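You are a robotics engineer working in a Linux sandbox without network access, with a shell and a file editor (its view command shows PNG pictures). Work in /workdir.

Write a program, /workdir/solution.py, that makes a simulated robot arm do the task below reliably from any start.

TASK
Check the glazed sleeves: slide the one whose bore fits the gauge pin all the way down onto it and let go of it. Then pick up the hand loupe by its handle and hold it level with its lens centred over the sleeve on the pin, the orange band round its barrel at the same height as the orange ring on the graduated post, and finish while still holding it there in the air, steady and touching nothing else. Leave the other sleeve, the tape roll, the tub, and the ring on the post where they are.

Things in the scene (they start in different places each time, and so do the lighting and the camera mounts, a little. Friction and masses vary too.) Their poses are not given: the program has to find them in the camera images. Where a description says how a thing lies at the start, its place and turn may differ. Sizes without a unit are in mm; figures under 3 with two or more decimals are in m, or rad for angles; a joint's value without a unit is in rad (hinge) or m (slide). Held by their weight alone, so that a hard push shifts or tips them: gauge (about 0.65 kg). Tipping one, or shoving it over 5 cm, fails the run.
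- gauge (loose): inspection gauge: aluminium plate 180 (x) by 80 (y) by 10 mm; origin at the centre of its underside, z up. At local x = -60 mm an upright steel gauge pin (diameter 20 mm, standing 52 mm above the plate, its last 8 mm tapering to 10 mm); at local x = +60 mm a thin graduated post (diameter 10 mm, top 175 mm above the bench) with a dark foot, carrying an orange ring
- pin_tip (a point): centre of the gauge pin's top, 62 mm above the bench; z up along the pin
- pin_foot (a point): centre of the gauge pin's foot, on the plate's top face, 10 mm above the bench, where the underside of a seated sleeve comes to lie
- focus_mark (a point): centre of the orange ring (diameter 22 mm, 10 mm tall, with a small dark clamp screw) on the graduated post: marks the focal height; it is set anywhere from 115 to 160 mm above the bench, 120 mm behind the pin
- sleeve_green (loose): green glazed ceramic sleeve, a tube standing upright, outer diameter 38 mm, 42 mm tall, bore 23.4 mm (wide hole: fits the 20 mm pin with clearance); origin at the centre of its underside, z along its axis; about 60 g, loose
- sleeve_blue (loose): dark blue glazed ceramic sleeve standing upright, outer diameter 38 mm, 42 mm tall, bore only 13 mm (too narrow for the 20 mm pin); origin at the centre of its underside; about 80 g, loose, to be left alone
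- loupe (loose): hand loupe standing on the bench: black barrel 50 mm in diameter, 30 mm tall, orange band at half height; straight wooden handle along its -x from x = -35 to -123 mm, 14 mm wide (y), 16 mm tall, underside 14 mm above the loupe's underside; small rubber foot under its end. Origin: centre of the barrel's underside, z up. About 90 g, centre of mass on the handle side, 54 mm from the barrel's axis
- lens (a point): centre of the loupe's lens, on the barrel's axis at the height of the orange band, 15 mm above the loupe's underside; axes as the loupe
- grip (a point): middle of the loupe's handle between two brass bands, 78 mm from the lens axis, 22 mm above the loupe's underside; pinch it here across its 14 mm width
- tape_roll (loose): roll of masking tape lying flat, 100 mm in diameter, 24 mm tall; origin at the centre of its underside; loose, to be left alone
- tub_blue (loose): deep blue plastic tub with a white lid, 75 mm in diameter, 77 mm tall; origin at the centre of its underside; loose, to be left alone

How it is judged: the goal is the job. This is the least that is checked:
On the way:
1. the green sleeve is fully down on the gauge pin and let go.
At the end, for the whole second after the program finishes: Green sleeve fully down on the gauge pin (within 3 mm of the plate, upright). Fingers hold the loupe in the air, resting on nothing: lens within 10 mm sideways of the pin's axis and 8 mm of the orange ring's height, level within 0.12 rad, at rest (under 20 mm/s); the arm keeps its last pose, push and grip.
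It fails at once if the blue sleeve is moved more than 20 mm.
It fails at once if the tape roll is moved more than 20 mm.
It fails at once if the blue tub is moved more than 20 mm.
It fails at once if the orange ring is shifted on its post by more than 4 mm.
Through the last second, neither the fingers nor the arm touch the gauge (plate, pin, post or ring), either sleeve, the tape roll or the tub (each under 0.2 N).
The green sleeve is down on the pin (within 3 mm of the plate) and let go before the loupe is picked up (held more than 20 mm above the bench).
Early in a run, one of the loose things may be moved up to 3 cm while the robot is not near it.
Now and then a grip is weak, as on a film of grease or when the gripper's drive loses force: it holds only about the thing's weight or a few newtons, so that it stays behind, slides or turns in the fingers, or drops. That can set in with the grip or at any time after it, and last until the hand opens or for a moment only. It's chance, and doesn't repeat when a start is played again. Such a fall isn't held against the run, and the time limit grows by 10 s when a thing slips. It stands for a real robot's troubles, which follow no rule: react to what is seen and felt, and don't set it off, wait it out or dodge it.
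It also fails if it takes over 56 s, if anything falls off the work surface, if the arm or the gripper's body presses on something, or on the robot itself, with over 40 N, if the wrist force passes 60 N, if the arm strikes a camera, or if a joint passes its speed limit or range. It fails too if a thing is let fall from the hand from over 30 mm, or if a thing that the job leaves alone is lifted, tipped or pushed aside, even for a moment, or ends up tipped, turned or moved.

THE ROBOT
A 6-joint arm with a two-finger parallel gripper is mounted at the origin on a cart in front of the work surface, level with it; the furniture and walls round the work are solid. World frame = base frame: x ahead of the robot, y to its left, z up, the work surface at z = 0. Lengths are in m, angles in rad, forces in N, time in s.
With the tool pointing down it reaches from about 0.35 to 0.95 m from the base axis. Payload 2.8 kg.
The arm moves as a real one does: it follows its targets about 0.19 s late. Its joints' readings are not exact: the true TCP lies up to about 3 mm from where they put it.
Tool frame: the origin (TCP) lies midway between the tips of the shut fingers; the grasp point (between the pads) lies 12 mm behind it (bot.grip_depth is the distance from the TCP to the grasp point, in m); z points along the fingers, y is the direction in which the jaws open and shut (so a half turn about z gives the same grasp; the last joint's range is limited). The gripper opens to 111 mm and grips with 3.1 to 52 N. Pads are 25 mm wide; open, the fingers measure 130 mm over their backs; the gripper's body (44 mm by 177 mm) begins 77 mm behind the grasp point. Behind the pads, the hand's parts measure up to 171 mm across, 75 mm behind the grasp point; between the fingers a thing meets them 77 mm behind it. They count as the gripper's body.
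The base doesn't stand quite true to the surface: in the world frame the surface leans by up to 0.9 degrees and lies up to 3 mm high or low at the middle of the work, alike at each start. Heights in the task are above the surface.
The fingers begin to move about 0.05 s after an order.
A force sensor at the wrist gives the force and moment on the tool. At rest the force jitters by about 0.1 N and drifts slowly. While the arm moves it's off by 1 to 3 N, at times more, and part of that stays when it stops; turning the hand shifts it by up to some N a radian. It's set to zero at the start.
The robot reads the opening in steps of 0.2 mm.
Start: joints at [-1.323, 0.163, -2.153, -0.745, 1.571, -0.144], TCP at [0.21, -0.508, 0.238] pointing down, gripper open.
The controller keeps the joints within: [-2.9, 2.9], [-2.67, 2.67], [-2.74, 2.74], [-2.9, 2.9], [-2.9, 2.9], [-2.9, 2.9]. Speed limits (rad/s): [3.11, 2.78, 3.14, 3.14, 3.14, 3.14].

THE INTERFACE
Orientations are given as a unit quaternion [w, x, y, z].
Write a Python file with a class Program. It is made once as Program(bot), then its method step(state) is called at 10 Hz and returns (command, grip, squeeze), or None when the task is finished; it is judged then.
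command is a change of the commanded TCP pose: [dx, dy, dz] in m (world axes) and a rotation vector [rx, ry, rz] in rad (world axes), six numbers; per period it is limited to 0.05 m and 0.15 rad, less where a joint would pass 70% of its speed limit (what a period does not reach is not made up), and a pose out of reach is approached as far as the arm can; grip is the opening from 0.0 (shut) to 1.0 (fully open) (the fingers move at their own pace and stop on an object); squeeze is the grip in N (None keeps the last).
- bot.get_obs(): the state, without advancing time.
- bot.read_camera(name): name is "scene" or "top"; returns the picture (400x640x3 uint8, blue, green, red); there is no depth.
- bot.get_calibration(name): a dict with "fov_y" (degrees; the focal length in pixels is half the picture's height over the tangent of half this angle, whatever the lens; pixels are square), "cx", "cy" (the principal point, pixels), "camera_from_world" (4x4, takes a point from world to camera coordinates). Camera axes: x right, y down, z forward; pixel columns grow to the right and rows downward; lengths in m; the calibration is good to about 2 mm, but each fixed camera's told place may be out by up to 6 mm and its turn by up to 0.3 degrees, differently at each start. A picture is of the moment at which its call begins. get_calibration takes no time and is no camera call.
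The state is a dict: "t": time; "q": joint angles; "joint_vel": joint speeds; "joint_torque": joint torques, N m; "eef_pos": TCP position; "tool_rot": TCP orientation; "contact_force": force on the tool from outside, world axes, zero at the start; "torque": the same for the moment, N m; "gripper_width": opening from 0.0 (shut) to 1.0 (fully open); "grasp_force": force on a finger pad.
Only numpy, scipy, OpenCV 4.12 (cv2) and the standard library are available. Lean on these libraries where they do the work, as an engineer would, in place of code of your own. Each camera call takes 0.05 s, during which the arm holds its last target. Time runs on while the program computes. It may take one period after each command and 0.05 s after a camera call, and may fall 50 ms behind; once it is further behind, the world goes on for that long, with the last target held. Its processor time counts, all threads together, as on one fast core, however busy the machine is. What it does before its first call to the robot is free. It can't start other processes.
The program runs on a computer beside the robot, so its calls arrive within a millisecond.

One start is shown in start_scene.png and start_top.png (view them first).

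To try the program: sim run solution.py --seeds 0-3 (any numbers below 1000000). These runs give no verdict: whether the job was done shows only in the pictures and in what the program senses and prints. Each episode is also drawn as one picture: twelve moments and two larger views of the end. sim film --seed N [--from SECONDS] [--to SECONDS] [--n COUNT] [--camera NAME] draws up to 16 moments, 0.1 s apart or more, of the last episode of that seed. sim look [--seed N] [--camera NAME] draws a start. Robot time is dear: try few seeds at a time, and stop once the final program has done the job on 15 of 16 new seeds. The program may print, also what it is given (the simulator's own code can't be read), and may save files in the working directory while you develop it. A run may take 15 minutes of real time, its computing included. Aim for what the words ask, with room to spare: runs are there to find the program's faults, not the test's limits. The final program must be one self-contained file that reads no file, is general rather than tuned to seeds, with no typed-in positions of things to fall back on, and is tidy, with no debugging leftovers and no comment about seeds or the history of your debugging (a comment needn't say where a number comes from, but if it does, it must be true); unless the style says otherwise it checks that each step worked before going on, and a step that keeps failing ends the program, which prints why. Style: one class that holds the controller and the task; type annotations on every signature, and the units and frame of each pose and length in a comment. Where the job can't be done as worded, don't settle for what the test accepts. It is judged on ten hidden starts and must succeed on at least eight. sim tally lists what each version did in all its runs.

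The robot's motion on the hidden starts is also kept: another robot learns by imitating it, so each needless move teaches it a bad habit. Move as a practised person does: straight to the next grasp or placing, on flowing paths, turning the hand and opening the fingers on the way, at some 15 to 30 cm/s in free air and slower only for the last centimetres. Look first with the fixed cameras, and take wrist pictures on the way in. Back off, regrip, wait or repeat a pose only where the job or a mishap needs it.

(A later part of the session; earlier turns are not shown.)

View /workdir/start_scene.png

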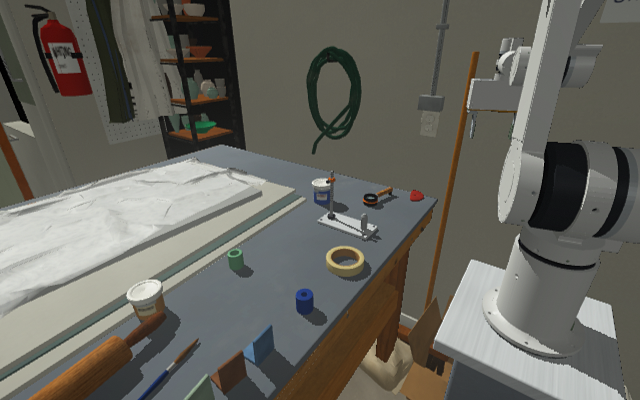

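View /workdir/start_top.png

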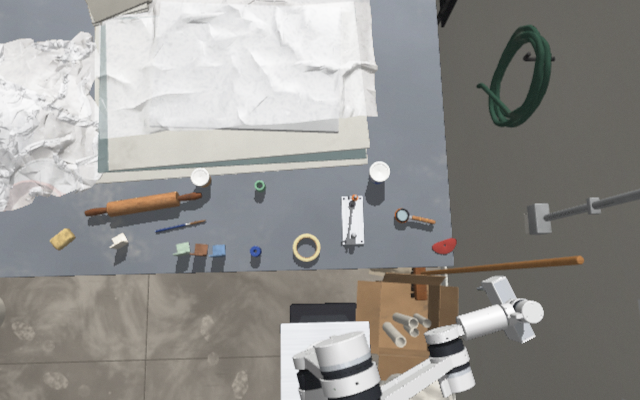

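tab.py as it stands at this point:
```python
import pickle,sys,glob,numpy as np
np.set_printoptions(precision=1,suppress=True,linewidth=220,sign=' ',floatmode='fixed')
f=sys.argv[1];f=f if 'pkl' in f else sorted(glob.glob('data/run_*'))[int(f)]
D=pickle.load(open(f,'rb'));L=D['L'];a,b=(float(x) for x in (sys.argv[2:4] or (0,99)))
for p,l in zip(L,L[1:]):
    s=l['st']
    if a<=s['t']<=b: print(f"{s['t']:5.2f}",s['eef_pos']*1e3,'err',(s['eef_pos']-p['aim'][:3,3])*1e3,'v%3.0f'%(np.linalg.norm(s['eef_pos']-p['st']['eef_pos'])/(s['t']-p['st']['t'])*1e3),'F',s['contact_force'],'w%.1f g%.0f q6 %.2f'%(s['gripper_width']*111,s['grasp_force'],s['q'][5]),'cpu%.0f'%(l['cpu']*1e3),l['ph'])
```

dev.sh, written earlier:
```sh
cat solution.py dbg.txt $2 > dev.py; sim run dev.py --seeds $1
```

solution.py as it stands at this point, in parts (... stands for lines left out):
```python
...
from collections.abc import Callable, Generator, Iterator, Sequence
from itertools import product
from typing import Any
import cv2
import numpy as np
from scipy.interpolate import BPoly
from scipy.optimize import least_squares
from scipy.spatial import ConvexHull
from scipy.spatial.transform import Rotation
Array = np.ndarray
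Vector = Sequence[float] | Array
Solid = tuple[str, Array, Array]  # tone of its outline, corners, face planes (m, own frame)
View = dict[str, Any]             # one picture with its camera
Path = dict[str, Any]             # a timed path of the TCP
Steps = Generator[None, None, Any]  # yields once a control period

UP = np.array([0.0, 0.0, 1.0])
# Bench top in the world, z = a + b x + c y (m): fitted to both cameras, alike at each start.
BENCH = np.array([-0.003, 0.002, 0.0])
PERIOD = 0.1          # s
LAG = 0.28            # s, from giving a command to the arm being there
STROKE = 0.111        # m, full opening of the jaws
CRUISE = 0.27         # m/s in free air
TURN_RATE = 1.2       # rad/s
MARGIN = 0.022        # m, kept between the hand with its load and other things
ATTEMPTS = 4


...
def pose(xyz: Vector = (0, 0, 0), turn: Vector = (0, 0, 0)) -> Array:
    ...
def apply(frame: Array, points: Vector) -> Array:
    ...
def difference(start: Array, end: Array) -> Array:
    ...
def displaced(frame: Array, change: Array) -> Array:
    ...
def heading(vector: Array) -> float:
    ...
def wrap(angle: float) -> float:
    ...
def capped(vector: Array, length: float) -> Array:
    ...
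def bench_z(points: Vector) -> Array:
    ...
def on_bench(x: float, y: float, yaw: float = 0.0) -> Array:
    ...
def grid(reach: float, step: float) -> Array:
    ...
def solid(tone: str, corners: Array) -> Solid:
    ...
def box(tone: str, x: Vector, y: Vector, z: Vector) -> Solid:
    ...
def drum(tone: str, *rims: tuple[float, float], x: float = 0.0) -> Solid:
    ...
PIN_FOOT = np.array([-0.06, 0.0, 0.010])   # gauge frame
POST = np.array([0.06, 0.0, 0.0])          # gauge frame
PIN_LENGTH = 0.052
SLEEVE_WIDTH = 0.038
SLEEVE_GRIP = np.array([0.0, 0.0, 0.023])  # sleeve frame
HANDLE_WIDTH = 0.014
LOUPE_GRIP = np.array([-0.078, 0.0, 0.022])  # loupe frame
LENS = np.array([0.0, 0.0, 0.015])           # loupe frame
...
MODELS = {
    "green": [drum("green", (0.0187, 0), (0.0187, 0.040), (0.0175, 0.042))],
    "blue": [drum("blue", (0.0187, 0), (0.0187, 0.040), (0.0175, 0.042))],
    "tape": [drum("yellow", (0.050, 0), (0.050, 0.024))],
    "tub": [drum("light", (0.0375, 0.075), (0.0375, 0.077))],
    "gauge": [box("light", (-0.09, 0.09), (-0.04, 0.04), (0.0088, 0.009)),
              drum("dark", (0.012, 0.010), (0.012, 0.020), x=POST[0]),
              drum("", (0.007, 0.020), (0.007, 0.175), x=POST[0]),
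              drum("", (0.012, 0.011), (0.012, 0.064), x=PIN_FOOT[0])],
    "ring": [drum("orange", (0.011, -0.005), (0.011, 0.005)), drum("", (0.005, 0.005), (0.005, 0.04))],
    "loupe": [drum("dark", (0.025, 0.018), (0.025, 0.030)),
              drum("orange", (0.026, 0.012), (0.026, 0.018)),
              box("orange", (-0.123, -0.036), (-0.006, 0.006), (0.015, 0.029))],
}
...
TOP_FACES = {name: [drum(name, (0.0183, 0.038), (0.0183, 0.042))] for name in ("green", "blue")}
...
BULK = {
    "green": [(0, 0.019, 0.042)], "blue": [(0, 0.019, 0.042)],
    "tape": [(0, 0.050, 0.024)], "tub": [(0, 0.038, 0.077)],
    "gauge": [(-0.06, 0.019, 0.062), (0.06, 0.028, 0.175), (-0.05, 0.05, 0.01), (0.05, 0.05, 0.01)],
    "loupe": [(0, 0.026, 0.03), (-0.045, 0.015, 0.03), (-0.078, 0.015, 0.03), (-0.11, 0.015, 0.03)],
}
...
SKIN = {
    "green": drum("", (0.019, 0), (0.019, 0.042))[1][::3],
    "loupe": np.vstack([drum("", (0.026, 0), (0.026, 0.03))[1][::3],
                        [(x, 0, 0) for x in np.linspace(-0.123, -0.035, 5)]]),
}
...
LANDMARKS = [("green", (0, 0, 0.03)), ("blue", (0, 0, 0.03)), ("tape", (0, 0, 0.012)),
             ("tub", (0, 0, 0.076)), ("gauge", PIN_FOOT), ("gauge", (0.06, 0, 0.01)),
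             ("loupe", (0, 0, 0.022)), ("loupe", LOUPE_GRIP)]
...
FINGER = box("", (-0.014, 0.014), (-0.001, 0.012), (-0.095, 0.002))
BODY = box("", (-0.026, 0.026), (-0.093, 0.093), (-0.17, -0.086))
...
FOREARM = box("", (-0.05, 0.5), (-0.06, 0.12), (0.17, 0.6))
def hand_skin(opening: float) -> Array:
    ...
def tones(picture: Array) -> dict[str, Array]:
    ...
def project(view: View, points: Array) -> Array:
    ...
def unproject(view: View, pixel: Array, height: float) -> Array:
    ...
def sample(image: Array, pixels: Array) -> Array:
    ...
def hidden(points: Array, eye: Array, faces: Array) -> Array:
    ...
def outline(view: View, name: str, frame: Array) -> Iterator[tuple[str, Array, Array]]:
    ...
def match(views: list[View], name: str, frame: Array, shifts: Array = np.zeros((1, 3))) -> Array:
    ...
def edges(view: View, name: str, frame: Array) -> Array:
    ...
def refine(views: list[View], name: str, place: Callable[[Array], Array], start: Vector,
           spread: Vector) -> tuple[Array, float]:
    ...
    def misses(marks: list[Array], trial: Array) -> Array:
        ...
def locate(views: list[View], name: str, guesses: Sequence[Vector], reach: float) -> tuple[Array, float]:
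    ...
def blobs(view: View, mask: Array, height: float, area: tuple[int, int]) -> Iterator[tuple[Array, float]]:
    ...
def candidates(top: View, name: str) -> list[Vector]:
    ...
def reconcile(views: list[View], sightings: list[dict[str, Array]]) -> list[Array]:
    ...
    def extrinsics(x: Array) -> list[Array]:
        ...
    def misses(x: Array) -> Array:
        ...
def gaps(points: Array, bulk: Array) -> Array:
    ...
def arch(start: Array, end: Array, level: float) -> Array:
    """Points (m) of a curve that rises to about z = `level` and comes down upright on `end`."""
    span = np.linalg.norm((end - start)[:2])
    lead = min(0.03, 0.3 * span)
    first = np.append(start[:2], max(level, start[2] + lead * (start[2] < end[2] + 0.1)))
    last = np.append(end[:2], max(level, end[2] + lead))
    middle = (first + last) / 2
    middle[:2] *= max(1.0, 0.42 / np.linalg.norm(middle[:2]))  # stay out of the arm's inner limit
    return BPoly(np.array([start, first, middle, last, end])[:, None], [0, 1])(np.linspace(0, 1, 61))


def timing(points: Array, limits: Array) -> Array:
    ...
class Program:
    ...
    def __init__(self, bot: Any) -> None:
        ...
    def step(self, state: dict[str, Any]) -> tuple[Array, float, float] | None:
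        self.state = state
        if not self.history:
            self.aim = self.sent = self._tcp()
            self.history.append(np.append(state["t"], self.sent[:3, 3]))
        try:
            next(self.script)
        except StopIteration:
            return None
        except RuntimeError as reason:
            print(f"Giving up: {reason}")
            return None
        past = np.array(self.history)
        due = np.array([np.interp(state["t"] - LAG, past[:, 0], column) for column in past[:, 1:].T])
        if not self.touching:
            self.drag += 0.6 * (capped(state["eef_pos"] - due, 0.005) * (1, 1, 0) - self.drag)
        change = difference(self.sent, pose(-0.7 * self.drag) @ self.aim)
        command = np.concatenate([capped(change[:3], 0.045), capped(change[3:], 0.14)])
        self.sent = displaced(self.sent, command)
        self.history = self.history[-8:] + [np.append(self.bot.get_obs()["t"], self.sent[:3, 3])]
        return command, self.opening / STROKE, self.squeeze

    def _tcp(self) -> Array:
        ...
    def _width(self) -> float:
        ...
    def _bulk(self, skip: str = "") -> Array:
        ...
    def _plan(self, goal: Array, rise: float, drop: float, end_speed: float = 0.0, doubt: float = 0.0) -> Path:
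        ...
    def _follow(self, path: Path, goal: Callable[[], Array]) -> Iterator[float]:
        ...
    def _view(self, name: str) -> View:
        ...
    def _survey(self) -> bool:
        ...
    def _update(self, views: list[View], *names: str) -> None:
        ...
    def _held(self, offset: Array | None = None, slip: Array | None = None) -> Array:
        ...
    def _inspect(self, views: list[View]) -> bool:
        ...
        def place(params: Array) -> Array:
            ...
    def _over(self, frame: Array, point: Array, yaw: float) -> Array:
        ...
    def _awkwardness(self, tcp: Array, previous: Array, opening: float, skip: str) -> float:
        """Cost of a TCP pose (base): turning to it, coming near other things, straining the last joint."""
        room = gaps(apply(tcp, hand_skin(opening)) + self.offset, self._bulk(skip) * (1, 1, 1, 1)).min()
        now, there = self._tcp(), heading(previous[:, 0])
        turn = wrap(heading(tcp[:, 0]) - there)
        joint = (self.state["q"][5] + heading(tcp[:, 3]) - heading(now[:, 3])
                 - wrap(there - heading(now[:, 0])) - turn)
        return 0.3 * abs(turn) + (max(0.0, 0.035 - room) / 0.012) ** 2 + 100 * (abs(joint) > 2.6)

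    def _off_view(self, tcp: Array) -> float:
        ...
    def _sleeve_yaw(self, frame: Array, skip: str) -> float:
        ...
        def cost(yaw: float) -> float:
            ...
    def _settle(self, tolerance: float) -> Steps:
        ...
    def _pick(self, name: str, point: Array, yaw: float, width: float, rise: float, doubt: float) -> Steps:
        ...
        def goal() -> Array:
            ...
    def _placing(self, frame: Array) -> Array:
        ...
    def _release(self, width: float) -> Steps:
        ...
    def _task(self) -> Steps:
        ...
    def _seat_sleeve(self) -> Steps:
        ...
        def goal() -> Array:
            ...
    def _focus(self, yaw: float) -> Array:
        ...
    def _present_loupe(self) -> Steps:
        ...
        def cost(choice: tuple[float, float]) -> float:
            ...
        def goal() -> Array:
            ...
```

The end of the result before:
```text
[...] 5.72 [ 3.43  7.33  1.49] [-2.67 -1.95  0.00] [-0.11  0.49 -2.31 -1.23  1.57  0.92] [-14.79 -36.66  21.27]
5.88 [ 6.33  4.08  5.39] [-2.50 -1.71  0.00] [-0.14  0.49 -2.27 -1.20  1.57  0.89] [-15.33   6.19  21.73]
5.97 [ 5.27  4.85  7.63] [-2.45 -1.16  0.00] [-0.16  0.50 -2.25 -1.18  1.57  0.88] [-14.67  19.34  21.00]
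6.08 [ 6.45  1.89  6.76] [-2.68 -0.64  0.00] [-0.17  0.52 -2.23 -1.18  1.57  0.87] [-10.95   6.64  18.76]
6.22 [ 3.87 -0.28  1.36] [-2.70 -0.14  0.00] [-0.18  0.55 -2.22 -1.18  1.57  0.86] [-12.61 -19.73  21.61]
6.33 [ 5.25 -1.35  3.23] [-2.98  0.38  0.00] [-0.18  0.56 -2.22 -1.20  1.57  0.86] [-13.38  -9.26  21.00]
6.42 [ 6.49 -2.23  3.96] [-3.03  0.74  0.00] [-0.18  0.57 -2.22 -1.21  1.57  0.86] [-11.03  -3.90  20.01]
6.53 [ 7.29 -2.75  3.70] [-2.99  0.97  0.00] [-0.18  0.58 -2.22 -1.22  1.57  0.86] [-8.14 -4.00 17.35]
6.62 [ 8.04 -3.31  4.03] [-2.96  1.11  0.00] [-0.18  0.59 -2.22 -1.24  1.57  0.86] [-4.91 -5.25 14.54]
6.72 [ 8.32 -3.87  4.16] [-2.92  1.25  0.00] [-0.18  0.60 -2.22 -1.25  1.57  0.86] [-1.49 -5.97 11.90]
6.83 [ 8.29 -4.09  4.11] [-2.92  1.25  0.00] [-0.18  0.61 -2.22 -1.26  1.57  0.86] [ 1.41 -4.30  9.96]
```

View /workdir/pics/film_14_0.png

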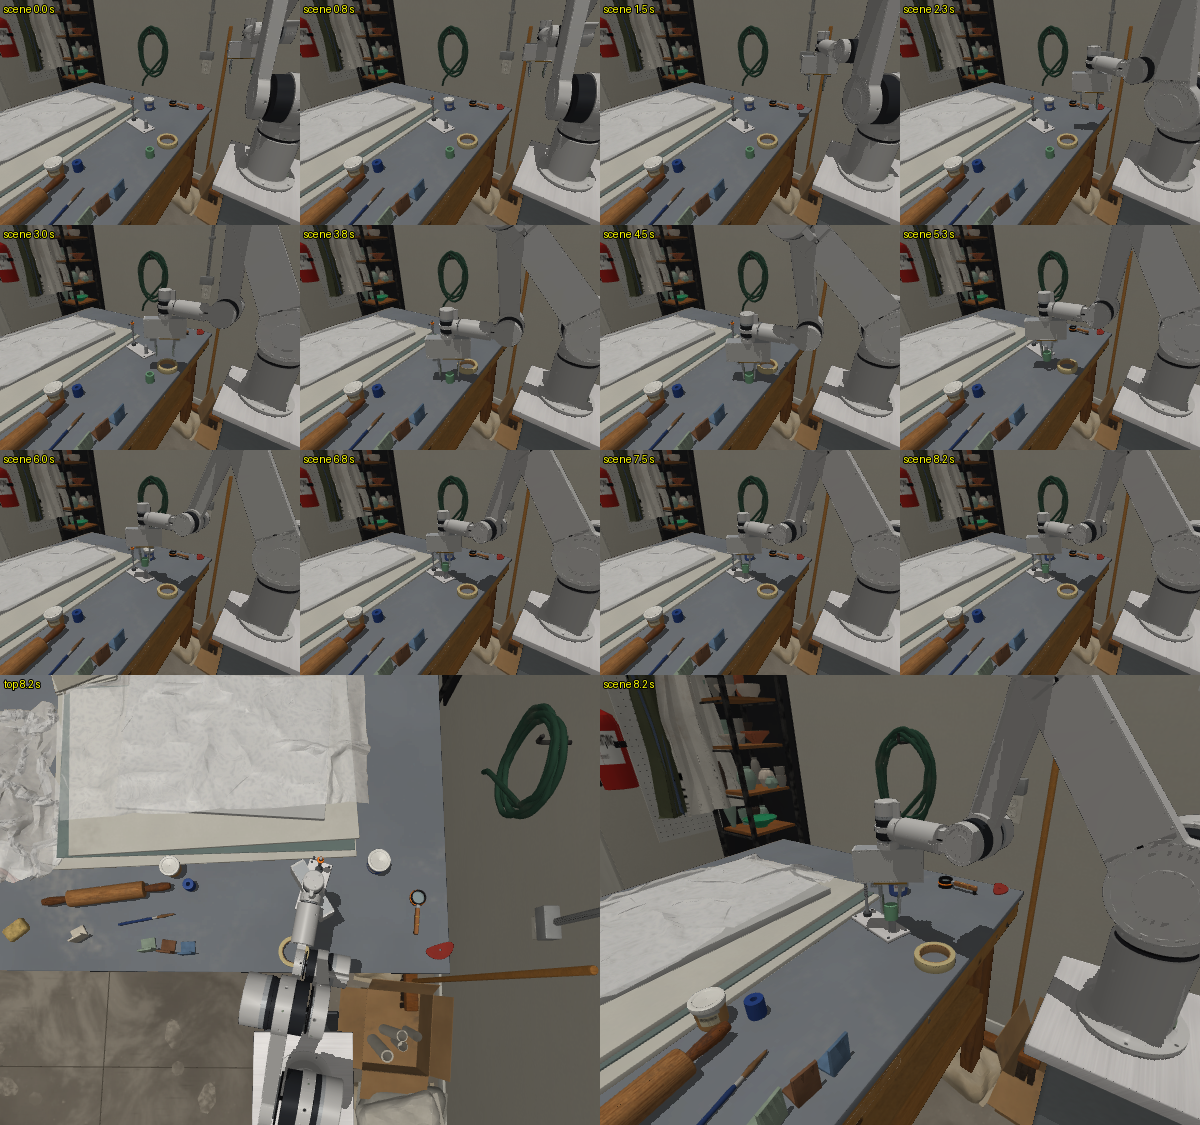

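```bash
cd /workdir; python - <<'E'
import pickle,glob,numpy as np
from scipy.optimize import least_squares
L=[l['st'] for l in pickle.load(open(sorted(glob.glob('data/run_*'))[-1],'rb'))['L']]+[s for s,_ in pickle.load(open('data/dyn.pkl','rb'))[0]]
from scipy.spatial.transform import Rotation as R
P=np.array([s['eef_pos'] for s in L]);Q=np.array([s['q'] for s in L])
Z=np.array([R.from_quat(s['tool_rot'],scalar_first=True).as_matrix()[:,2] for s in L])
u=P[:,0]*np.cos(Q[:,0])+P[:,1]*np.sin(Q[:,0]);v=-P[:,0]*np.sin(Q[:,0])+P[:,1]*np.cos(Q[:,0]);print(v.mean(),v.std())
a=Q[:,1];b=Q[:,1]-Q[:,2];c=b+Q[:,3]
print(c.mean(),c.std())
def f(x): return np.r_[x[0]*np.sin(a)+x[1]*np.sin(b)+x[2]*np.sin(c)+x[3]*np.cos(c)-u, x[4]+x[0]*np.cos(a)+x[1]*np.cos(b)+x[2]*np.cos(c)-x[3]*np.sin(c)-P[:,2]]
o=least_squares(f,[.4,.4,.2,.2,.2]);x=o.x;print(x,np.abs(o.fun).max())
for q3 in(-2.74,-2.66):
  d=np.sqrt(x[0]**2+x[1]**2+2*x[0]*x[1]*np.cos(q3));print(q3,d,[(z,round(np.hypot(x[2]+np.sqrt(max(0,d*d-(z+x[3]-x[4])**2)),v.mean()),3)) for z in(0,.05,.1,.15,.2,.25,.3)])
E
```

```text
0.07919466384111976 0.00012373181702637098
1.5711430544606977 0.005000053491865857
[0.4161498  0.35058986 0.21918012 0.23187853 0.29741863] 2.1773231854982367e-07
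-2.74 0.16587191453403444 [(0, np.float64(0.38)), (0.05, np.float64(0.392)), (0.1, np.float64(0.39)), (0.15, np.float64(0.371)), (0.2, np.float64(0.326)), (0.25, np.float64(0.233)), (0.3, np.float64(0.233))]
-2.66 0.19361674551789473 [(0, np.float64(0.409)), (0.05, np.float64(0.42)), (0.1, np.float64(0.417)), (0.15, np.float64(0.401)), (0.2, np.float64(0.367)), (0.25, np.float64(0.289)), (0.3, np.float64(0.233))]
```

```bash
cd /workdir; python - <<'E'
s=open('solution.py').read()
def rep(a,b):
    global s
    assert s.count(a)==1,a
    s=s.replace(a,b)
rep('''LAG = 0.28            # s, from giving a command to the arm being there
''','''LAG = 0.18            # s, of the arm behind its target
INNER_REACH = 0.415   # m from the base axis; some 2 cm nearer, the elbow meets its limit
''')
rep('''    middle[:2] *= max(1.0, 0.42 / np.linalg.norm(middle[:2]))  # stay out of the arm's inner limit
    return BPoly(np.array([start, first, middle, last, end])[:, None], [0, 1])(np.linspace(0, 1, 61))
''','''    nearest = min(INNER_REACH, np.hypot(*start[:2]) - 0.002, np.hypot(*end[:2]) - 0.002)
    while True:
        curve = BPoly(np.array([start, first, middle, last, end])[:, None], [0, 1])(np.linspace(0, 1, 61))
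        if np.hypot(*curve[:, :2].T).min() >= nearest:
            return curve
        middle[:2] *= 1.04
''')
rep('''            self.drag += 0.6 * (capped(state["eef_pos"] - due, 0.005) * (1, 1, 0) - self.drag)
        change = difference(self.sent, pose(-0.7 * self.drag) @ self.aim)
        command = np.concatenate([capped(change[:3], 0.045), capped(change[3:], 0.14)])
        self.sent = displaced(self.sent, command)
        self.history = self.history[-8:] + [np.append(self.bot.get_obs()["t"], self.sent[:3, 3])]
''','''            self.drag += 0.7 * (capped((state["eef_pos"] - due) * (1, 1, 0), 0.006) - self.drag)
        change = difference(self.sent, pose(-0.8 * self.drag) @ self.aim)
        command = np.concatenate([capped(change[:3], 0.045), capped(change[3:], 0.14)])
        now, before = self.bot.get_obs()["t"], self.sent[:3, 3]
        self.sent = displaced(self.sent, command)
        self.history = self.history[-12:] + [np.append(now, before), np.append(now + 0.99 * PERIOD, self.sent[:3, 3])]
''')
rep('''self._bulk(skip) * (1, 1, 1, 1))''','self._bulk(skip))')
rep('''        return 0.3 * abs(turn) + (max(0.0, 0.035 - room) / 0.012) ** 2 + 100 * (abs(joint) > 2.6)
''','''        cramp = max(0.0, 0.035 - room) + max(0.0, INNER_REACH + 0.015 - np.hypot(*tcp[:2, 3]))
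        return 0.3 * abs(turn) + (cramp / 0.012) ** 2 + 100 * (abs(joint) > 2.6)
''')
open('solution.py','w').write(s)
E
sh dev.sh 0; python tab.py -1 3 99
```

```text
seed 0: ran (16.1 s, 0.3 s of it while the program computed)
  peaks (forces smoothed over 0.04 s; joint_speed as a share of its limit): {'wrist_N': 11.7, 'joint_speed': 0.41}
  printed:
    /workdir/data/run_1799215079656266083.pkl
    0.05 survey True {'green': [422.0, 155.0], 'blue': [622.0, 377.0], 'tape': [404.0, 30.0], 'tub': [696.0, -245.0], 'gauge': [619.0, -34.0], 'loupe': [583.0, -379.0]} ring 151.9
    5.03 inspect green True off [-0.7 -0.4] slip [ 0.  -0.2  0.1] [0.88]
    5.38 inspect green True off [-1.  -0.6] slip [ 0.  -0.4  0.1] [0.94]
    5.72 inspect green True off [-1.1 -0.7] slip [ 0.1 -0.6 -0. ] [0.97]
    6.08 inspect green True off [-1.2 -0.7] slip [ 0.1 -0.6 -0.1] [0.93]
    12.10 inspect loupe True off [-1.1 -0.5] slip [0.1 0.  3.5] [0.85]
    12.45 inspect loupe True off [-1.1 -0.5] slip [ 0.1 -0.   2. ] [0.86]
    12.80 inspect loupe True off [-1.2 -0.7] slip [ 0.1 -0.1  3.9] [0.83]
    13.15 inspect loupe True off [-1.2 -0.8] slip [ 0.3 -0.3  3.2] [0.85]
    13.50 inspect loupe True off [-1.2 -0.9] slip [ 0.4 -0.4  1.1] [0.84]
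    13.85 inspect loupe True off [-1.2 -0.9] slip [ 0.5 -0.6 -0.3] [0.82]
    14.15 inspect loupe True off [-1.2 -0.9] slip [ 0.6 -0.7 -0.6] [0.82, 0.0]
    14.35 inspect loupe True off [-1.1 -0.7] slip [ 0.8 -0.8 -0.9] [0.84, 0.0]
    14.55 inspect loupe True off [-1.1 -0.7] slip [ 0.8 -0.8 -2.3] [0.85, 0.0]
seed 0 drawn, picture: /workdir/pics/film_15_0.png
1 run
 3.01 [ 420.8   39.7   82.4] err [ -5.5 -43.8  15.9] v239 F [-2.5 -2.6  0.6] w70.1 g0 q6 0.96 cpu1 _seat_sleeve/_pick
 3.11 [ 422.3   64.8   75.1] err [ -3.6 -38.5  15.1] v262 F [ 1.4  2.1 -0.2] w70.1 g0 q6 1.01 cpu1 _seat_sleeve/_pick
 3.21 [ 423.1   86.3   67.7] err [ -2.0 -34.0  13.6] v227 F [-0.7 -0.9 -0.1] w70.1 g0 q6 1.06 cpu1 _seat_sleeve/_pick
 3.31 [ 423.5  105.1   61.2] err [ -0.8 -29.1  12.6] v199 F [ 1.1 -1.3 -0.5] w70.1 g0 q6 1.10 cpu13 _seat_sleeve/_pick
 3.46 [ 423.1  128.1   53.2] err [  0.1 -19.5  11.1] v162 F [-0.4  0.5  0.2] w70.1 g0 q6 1.15 cpu1 _seat_sleeve/_pick
 3.56 [ 424.7  139.0   49.1] err [  2.4 -14.9  12.0] v117 F [ 0.6 -1.4 -0.4] w70.1 g0 q6 1.18 cpu1 _seat_sleeve/_pick
 3.66 [ 425.1  148.1   43.3] err [ 3.0 -7.1 13.1] v109 F [-0.8 -0.0 -0.8] w70.1 g0 q6 1.20 cpu1 _seat_sleeve/_pick
 3.76 [ 424.5  153.1   36.7] err [ 2.4 -2.1 15.1] v 83 F [ 0.2  0.2  0.6] w70.1 g0 q6 1.21 cpu1 _seat_sleeve/_pick
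 3.86 [ 423.6  154.8   28.9] err [ 1.5 -0.5 14.0] v 80 F [ 0.1  0.1  0.1] w70.1 g0 q6 1.22 cpu1 _seat_sleeve/_pick
 3.96 [ 422.3  155.6   20.8] err [ 0.2  0.4  9.8] v 82 F [-0.5  0.7 -0.4] w70.1 g0 q6 1.22 cpu1 _seat_sleeve/_pick
 4.06 [ 421.6  155.6   14.5] err [-0.5  0.3  5.2] v 63 F [-0.0 -0.1  0.6] w70.1 g0 q6 1.22 cpu1 _seat_sleeve/_pick
 4.16 [ 421.5  155.5   11.0] err [-0.6  0.3  1.7] v 35 F [-0.1 -1.0 -0.4] w67.4 g0 q6 1.22 cpu71 _seat_sleeve/_pick
 4.42 [ 423.1  155.8   10.7] err [ 1.0  0.6  1.4] v  6 F [-0.4  0.2 -1.0] w37.8 g20 q6 1.22 cpu20 _seat_sleeve
 4.53 [ 423.1  155.8   10.7] err [ 1.0  0.6 -1.4] v  0 F [-0.3  0.3 -1.1] w37.8 g20 q6 1.22 cpu1 _seat_sleeve
 4.62 [ 423.2  155.8   10.8] err [ 0.9  0.9 -9.3] v  2 F [-0.4 -0.3 -1.8] w37.8 g20 q6 1.22 cpu1 _seat_sleeve
 4.72 [ 423.7  155.9   13.6] err [ -2.8   6.0 -16.8] v 28 F [-0.1  0.1 -1.6] w37.8 g20 q6 1.22 cpu1 _seat_sleeve
 4.83 [ 425.8  155.2   22.0] err [ -9.5  16.2 -19.1] v 88 F [-0.3  0.7 -2.1] w37.8 g20 q6 1.21 cpu1 _seat_sleeve
 4.92 [ 430.2  148.8   32.8] err [-18.0  25.7 -19.5] v132 F [ 0.3  1.0  0.1] w37.8 g20 q6 1.19 cpu1 _seat_sleeve
 5.03 [ 436.4  136.6   42.8] err [-27.3  32.6 -20.4] v169 F [-0.2  0.2 -1.6] w37.8 g20 q6 1.16 cpu21 _seat_sleeve
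 5.17 [ 455.3  114.4   58.9] err [-29.4  35.7 -16.4] v222 F [-1.0 -2.3 -1.6] w37.8 g20 q6 1.11 cpu1 _seat_sleeve
 5.28 [ 469.2   97.8   66.6] err [-31.5  38.6 -16.8] v230 F [-0.6 -1.1 -1.6] w37.8 g20 q6 1.07 cpu1 _seat_sleeve
 5.38 [ 487.0   77.5   75.8] err [-28.3  36.0 -14.0] v285 F [-0.2  0.5 -0.7] w37.8 g20 q6 1.03 cpu19 _seat_sleeve
 5.53 [ 507.8   51.9   87.2] err [-23.9  30.3  -8.3] v233 F [-0.6 -0.4  0.9] w37.8 g20 q6 0.98 cpu1 _seat_sleeve
 5.62 [ 519.6   37.2   91.5] err [-22.6  28.4  -6.6] v194 F [-1.2  0.7 -0.7] w37.8 g20 q6 0.95 cpu1 _seat_sleeve
 5.72 [ 532.9   21.4   95.6] err [-18.1  23.4  -3.3] v210 F [ 1.4 -1.6  0.5] w37.8 g20 q6 0.92 cpu14 _seat_sleeve
 5.88 [ 546.9    3.9  100.6] err [-12.7  16.2   4.4] v153 F [ 0.1 -0.8  0.1] w37.8 g20 q6 0.90 cpu1 _seat_sleeve
 5.97 [555.0  -6.0 102.0] err [-7.7 10.0 11.5] v129 F [ 0.5 -0.7  0.7] w37.8 g20 q6 0.88 cpu1 _seat_sleeve
 6.08 [560.6 -14.3  97.5] err [-2.3  1.9 13.3] v109 F [ 0.4  0.6  0.3] w37.8 g20 q6 0.87 cpu15 _seat_sleeve
 6.22 [558.9 -17.1  84.4] err [-4.0 -1.0  4.0] v 90 F [-0.8 -1.0 -1.1] w37.8 g20 q6 0.87 cpu1 _seat_sleeve
 6.33 [560.1 -17.4  81.4] err [-2.8 -1.3  5.0] v 32 F [-0.9 -0.3 -0.1] w37.8 g20 q6 0.86 cpu1 _seat_sleeve
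 6.42 [562.8 -17.9  79.6] err [-0.1 -1.8  7.2] v 33 F [-0.8 -0.1 -1.2] w37.8 g20 q6 0.86 cpu1 _seat_sleeve
 6.53 [563.9 -18.1  76.1] err [ 1.0 -2.0  7.7] v 37 F [-0.7 -0.7 -0.8] w37.8 g20 q6 0.86 cpu1 _seat_sleeve
 6.62 [564.2 -18.1  72.2] err [ 1.3 -2.0  7.8] v 39 F [-0.7  0.1 -0.5] w37.8 g20 q6 0.86 cpu1 _seat_sleeve
 6.72 [564.5 -18.2  68.4] err [ 1.6 -2.0  8.0] v 37 F [ 0.4  0.1 -0.3] w37.8 g20 q6 0.87 cpu1 _seat_sleeve
 6.83 [564.8 -18.2  64.8] err [ 1.8 -2.0  8.4] v 37 F [-2.6  1.7  2.5] w37.8 g20 q6 0.87 cpu1 _seat_sleeve
 6.92 [564.7 -18.2  60.8] err [ 1.7 -2.1 10.4] v 40 F [-8.0  1.4  1.6] w37.8 g20 q6 0.87 cpu1 _seat_sleeve
 7.03 [564.6 -18.2  56.1] err [ 1.6 -2.1 11.7] v 47 F [-9.0  0.2  1.3] w37.8 g20 q6 0.87 cpu1 _seat_sleeve
 7.12 [564.4 -18.2  50.5] err [ 1.4 -2.0 12.1] v 56 F [-6.5  1.0  1.6] w37.8 g20 q6 0.87 cpu1 _seat_sleeve
 7.22 [564.1 -18.1  44.4] err [ 1.1 -2.0 11.4] v 60 F [-1.6  0.5 -0.4] w37.8 g20 q6 0.87 cpu1 _seat_sleeve
 7.33 [563.6 -17.4  38.4] err [ 0.6 -1.2  9.2] v 61 F [ 0.6  0.3 -0.7] w37.8 g20 q6 0.87 cpu1 _seat_sleeve
 7.42 [562.7 -16.2  33.0] err [-0.3 -0.1  6.4] v 57 F [-0.8  0.5 -0.8] w37.8 g20 q6 0.87 cpu1 _seat_sleeve
 7.53 [562.1 -15.4  29.1] err [-0.9  0.7  4.4] v 40 F [ 0.1 -0.2 -0.7] w37.8 g20 q6 0.87 cpu1 _seat_sleeve
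 7.62 [561.8 -15.1  26.6] err [-1.2  1.0  3.7] v 25 F [-0.3 -0.6 -1.3] w37.8 g20 q6 0.87 cpu1 _seat_sleeve
 7.72 [561.6 -15.0  24.7] err [-1.4  1.2  3.6] v 19 F [-0.5 -0.5 -0.9] w37.8 g20 q6 0.87 cpu1 _seat_sleeve
 7.83 [561.4 -14.8  22.9] err [-1.7  1.3  3.6] v 19 F [ 1.0 -0.4 -0.7] w37.8 g20 q6 0.87 cpu1 _seat_sleeve
 7.92 [561.5 -14.8  21.2] err [-1.5  1.4  3.6] v 17 F [-2.5  1.2 11.1] w37.8 g20 q6 0.87 cpu1 _seat_sleeve/_release
 8.03 [562.6 -14.9  20.3] err [-0.4  1.3 -0.9] v 15 F [ 0.2  0.1 -0.1] w40.5 g0 q6 0.87 cpu1 _seat_sleeve/_release
 8.12 [562.3 -14.8  19.7] err [-0.7  1.3 -1.5] v  7 F [-0.3  0.3 -0.1] w51.1 g0 q6 0.87 cpu79 _present_loupe/_pick
 8.40 [561.7 -14.7  19.3] err [-1.3  1.4 -5.8] v  3 F [-0.2 -0.1  0.0] w63.2 g0 q6 0.87 cpu1 _present_loupe/_pick
 8.50 [561.7 -14.7  21.4] err [ -1.3   1.4 -10.8] v 21 F [-0.0  0.3 -0.4] w52.6 g0 q6 0.87 cpu1 _present_loupe/_pick
 8.60 [562.6 -14.8  27.0] err [ -0.5   1.3 -19.0] v 56 F [ 0.1 -0.6 -1.2] w46.9 g0 q6 0.87 cpu2 _present_loupe/_pick
 8.70 [563.7 -15.0  37.0] err [  0.7   1.1 -27.9] v101 F [-0.3 -1.0 -0.2] w46.2 g0 q6 0.87 cpu1 _present_loupe/_pick
 8.80 [565.2 -15.3  52.4] err [  2.6   3.7 -30.8] v155 F [ 0.7  0.5 -1.2] w46.0 g0 q6 0.87 cpu1 _present_loupe/_pick
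 8.90 [566.4 -15.6  71.2] err [  5.4  13.0 -28.1] v188 F [-0.0 -0.6 -0.7] w46.0 g0 q6 0.86 cpu1 _present_loupe/_pick
 9.00 [566.7 -20.4  90.1] err [  8.4  25.8 -23.6] v195 F [-0.4 -0.5  1.3] w46.0 g0 q6 0.84 cpu1 _present_loupe/_pick
 9.10 [565.3 -32.4 107.1] err [ 10.8  37.7 -17.8] v209 F [-1.2  0.2  0.1] w46.0 g0 q6 0.79 cpu1 _present_loupe/_pick
 9.20 [561.4 -51.1 120.7] err [ 11.1  44.6 -11.5] v235 F [ 0.2 -1.0 -0.9] w46.0 g0 q6 0.71 cpu1 _present_loupe/_pick
 9.30 [557.1 -74.3 131.4] err [10.8 47.7 -5.5] v259 F [-0.6 -0.5 -0.9] w46.0 g0 q6 0.60 cpu1 _present_loupe/_pick
 9.40 [551.4 -99.3 138.0] err [ 9.4 49.3 -1.7] v264 F [-2.4 -0.1  2.6] w46.0 g0 q6 0.48 cpu1 _present_loupe/_pick
 9.50 [ 544.2 -124.4  140.2] err [ 6.4 50.8 -0.5] v263 F [-2.0  0.6  0.3] w46.0 g0 q6 0.35 cpu1 _present_loupe/_pick
 9.60 [ 539.1 -150.9  141.8] err [  5.6  51.0   1.6] v270 F [ 2.5 -1.4  2.6] w46.0 g0 q6 0.22 cpu1 _present_loupe/_pick
 9.70 [ 536.4 -178.5  145.3] err [  7.0  49.9   7.2] v280 F [ 0.2  0.8 -0.3] w46.0 g0 q6 0.09 cpu1 _present_loupe/_pick
 9.80 [ 534.1 -206.2  147.5] err [  8.9  48.6  13.2] v279 F [-0.5  0.5  1.0] w46.0 g0 q6 -0.04 cpu18 _present_loupe/_pick
 9.95 [ 528.4 -242.8  143.4] err [  8.5  45.7  17.4] v248 F [-1.3  1.2 -1.0] w46.0 g0 q6 -0.20 cpu1 _present_loupe/_pick
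10.05 [ 524.4 -266.0  138.7] err [  8.5  47.4  22.3] v239 F [-0.6  2.5 -0.5] w46.0 g0 q6 -0.31 cpu1 _present_loupe/_pick
10.15 [ 519.7 -291.5  130.2] err [  7.3  44.1  26.8] v273 F [-0.6  2.2 -1.8] w46.0 g0 q6 -0.42 cpu1 _present_loupe/_pick
10.25 [ 516.1 -314.9  119.6] err [  6.4  37.6  31.7] v259 F [-3.3  0.6  0.3] w46.0 g0 q6 -0.52 cpu1 _present_loupe/_pick
10.35 [ 513.1 -335.3  106.2] err [  5.1  28.0  35.1] v246 F [-0.6 -2.2 -1.0] w46.0 g0 q6 -0.59 cpu18 _present_loupe/_pick
10.50 [ 509.1 -356.3   83.3] err [  2.1  13.6  32.7] v209 F [-0.4 -1.1  1.0] w46.0 g0 q6 -0.65 cpu1 _present_loupe/_pick
10.60 [ 508.5 -364.5   70.2] err [  1.8   6.8  32.7] v154 F [ 0.3 -1.1  0.6] w46.0 g0 q6 -0.66 cpu1 _present_loupe/_pick
10.70 [ 508.0 -369.2   55.3] err [  1.3   2.2  28.3] v156 F [ 1.0 -1.3  1.7] w46.0 g0 q6 -0.67 cpu1 _present_loupe/_pick
10.80 [ 507.3 -370.6   41.5] err [  0.6   0.8  22.6] v139 F [-1.9 -1.8  0.0] w46.0 g0 q6 -0.68 cpu1 _present_loupe/_pick
10.90 [ 507.0 -372.1   31.0] err [ 0.3 -0.7 18.2] v106 F [ 0.4 -0.9 -0.2] w46.0 g0 q6 -0.68 cpu1 _present_loupe/_pick
11.00 [ 506.1 -373.4   21.6] err [-0.6 -1.9 11.9] v 95 F [-0.2 -0.5 -0.8] w46.0 g0 q6 -0.68 cpu1 _present_loupe/_pick
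11.10 [ 505.1 -373.7   14.6] err [-1.6 -2.2  6.1] v 71 F [-0.6 -1.2 -0.7] w46.0 g0 q6 -0.68 cpu1 _present_loupe/_pick
11.20 [ 504.8 -373.6   11.1] err [-1.9 -2.1  2.6] v 35 F [-1.2  0.4 -0.7] w43.3 g0 q6 -0.68 cpu49 _present_loupe/_pick
11.40 [ 505.3 -374.1   10.2] err [-1.3 -2.6  1.7] v  6 F [-0.3  0.7 -0.2] w20.6 g0 q6 -0.68 cpu1 _present_loupe/_pick
11.50 [ 505.5 -374.2   10.2] err [-1.2 -2.8  1.6] v  2 F [-1.3  0.4  1.5] w13.9 g35 q6 -0.68 cpu3 _present_loupe
11.60 [ 505.5 -374.3   10.1] err [-1.2 -2.8 -1.1] v  1 F [-1.5  0.0  3.0] w13.9 g35 q6 -0.67 cpu1 _present_loupe
11.70 [ 505.5 -374.3   10.1] err [-1.1 -2.9 -9.0] v  0 F [-0.9 -0.6  2.4] w13.9 g35 q6 -0.67 cpu1 _present_loupe
11.80 [ 506.1 -373.6   12.1] err [ -0.2  -7.2 -15.8] v 21 F [-0.9 -0.2 -1.8] w13.9 g35 q6 -0.67 cpu1 _present_loupe
11.90 [ 507.5 -370.2   20.1] err [  1.9 -15.9 -17.6] v 88 F [ 0.4 -1.5 -1.7] w13.9 g35 q6 -0.67 cpu1 _present_loupe
12.00 [ 507.5 -361.3   31.0] err [  3.1 -25.1 -17.4] v141 F [ 0.1 -1.9 -2.3] w13.9 g35 q6 -0.66 cpu1 _present_loupe
12.10 [ 506.9 -347.8   42.5] err [  4.0 -34.8 -17.6] v177 F [-0.4 -0.7 -2.1] w13.9 g35 q6 -0.65 cpu17 _present_loupe
12.25 [ 505.6 -323.0   58.7] err [  4.8 -41.9 -15.8] v197 F [-0.3  0.8 -1.0] w13.9 g35 q6 -0.62 cpu1 _present_loupe
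12.35 [ 503.7 -302.3   67.5] err [  4.4 -46.1 -17.4] v226 F [ 0.6  0.5 -2.4] w13.9 g35 q6 -0.60 cpu1 _present_loupe
12.45 [ 501.6 -276.7   78.2] err [  4.0 -45.5 -16.5] v279 F [-3.3  0.4  0.5] w13.9 g35 q6 -0.57 cpu18 _present_loupe
12.60 [ 500.3 -244.1   94.4] err [  4.7 -45.8 -12.5] v243 F [ 0.0  1.0  0.2] w13.9 g35 q6 -0.53 cpu1 _present_loupe
12.70 [ 498.1 -221.3  101.7] err [  4.2 -48.3 -14.2] v241 F [-1.2 -2.9 -1.4] w13.9 g35 q6 -0.50 cpu1 _present_loupe
12.80 [ 495.9 -193.9  110.6] err [  3.6 -46.4 -13.9] v289 F [-1.9  0.7 -1.3] w13.9 g35 q6 -0.46 cpu18 _present_loupe
12.95 [ 494.3 -160.3  124.7] err [  4.1 -45.4 -10.0] v243 F [-0.6 -1.8  0.3] w13.9 g35 q6 -0.41 cpu1 _present_loupe
13.05 [ 492.4 -137.6  130.9] err [  3.6 -44.9 -10.3] v236 F [-0.4 -1.6 -1.0] w13.9 g35 q6 -0.38 cpu1 _present_loupe
13.15 [ 490.5 -111.8  138.2] err [  3.0 -38.6  -8.1] v269 F [ 0.7 -0.6 -1.5] w13.9 g35 q6 -0.33 cpu19 _present_loupe
13.30 [489.0 -83.5 147.9] err [  2.9 -31.6  -3.0] v199 F [ 0.8 -0.5 -1.7] w13.9 g35 q6 -0.29 cpu1 _present_loupe
13.40 [487.2 -67.2 150.4] err [  2.0 -28.4  -2.5] v166 F [ 0.0 -0.3 -1.6] w13.9 g35 q6 -0.26 cpu1 _present_loupe
13.50 [485.8 -50.3 153.1] err [  1.2 -21.8  -0.5] v172 F [-1.3  0.9 -1.5] w13.9 g35 q6 -0.23 cpu17 _present_loupe
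13.65 [484.4 -33.8 155.2] err [  0.5 -15.4   2.7] v112 F [-1.2 -0.1 -1.5] w13.9 g35 q6 -0.20 cpu1 _present_loupe
13.75 [483.0 -25.7 154.1] err [ -0.6 -11.8   4.7] v 82 F [-0.8  0.3 -0.8] w13.9 g35 q6 -0.18 cpu1 _present_loupe
13.85 [481.5 -18.0 152.9] err [-2.0 -4.8  5.6] v 80 F [-1.5  0.3 -0.9] w13.9 g35 q6 -0.17 cpu18 _present_loupe
14.00 [482.7 -14.2 150.5] err [-0.7 -1.3  4.0] v 31 F [-0.9  0.4 -0.3] w13.9 g35 q6 -0.16 cpu1 _present_loupe/_settle
14.10 [482.8 -13.5 147.9] err [-0.6 -0.5  1.5] v 26 F [-1.0  0.3 -0.4] w13.9 g35 q6 -0.16 cpu33 _present_loupe
14.30 [483.2 -12.8 147.0] err [-0.0  0.3  0.6] v  7 F [-0.6  0.1 -0.9] w13.9 g35 q6 -0.15 cpu33 _present_loupe
14.50 [483.5 -12.8 147.2] err [ 0.4  0.4  1.0] v  2 F [-0.7  0.0 -1.0] w13.9 g35 q6 -0.15 cpu32 _present_loupe
14.70 [483.5 -12.8 147.3] err [ 0.4  0.4  1.1] v  0 F [-0.6 -0.4 -1.0] w13.9 g35 q6 -0.15 cpu0
```

View /workdir/pics/film_15_0.png

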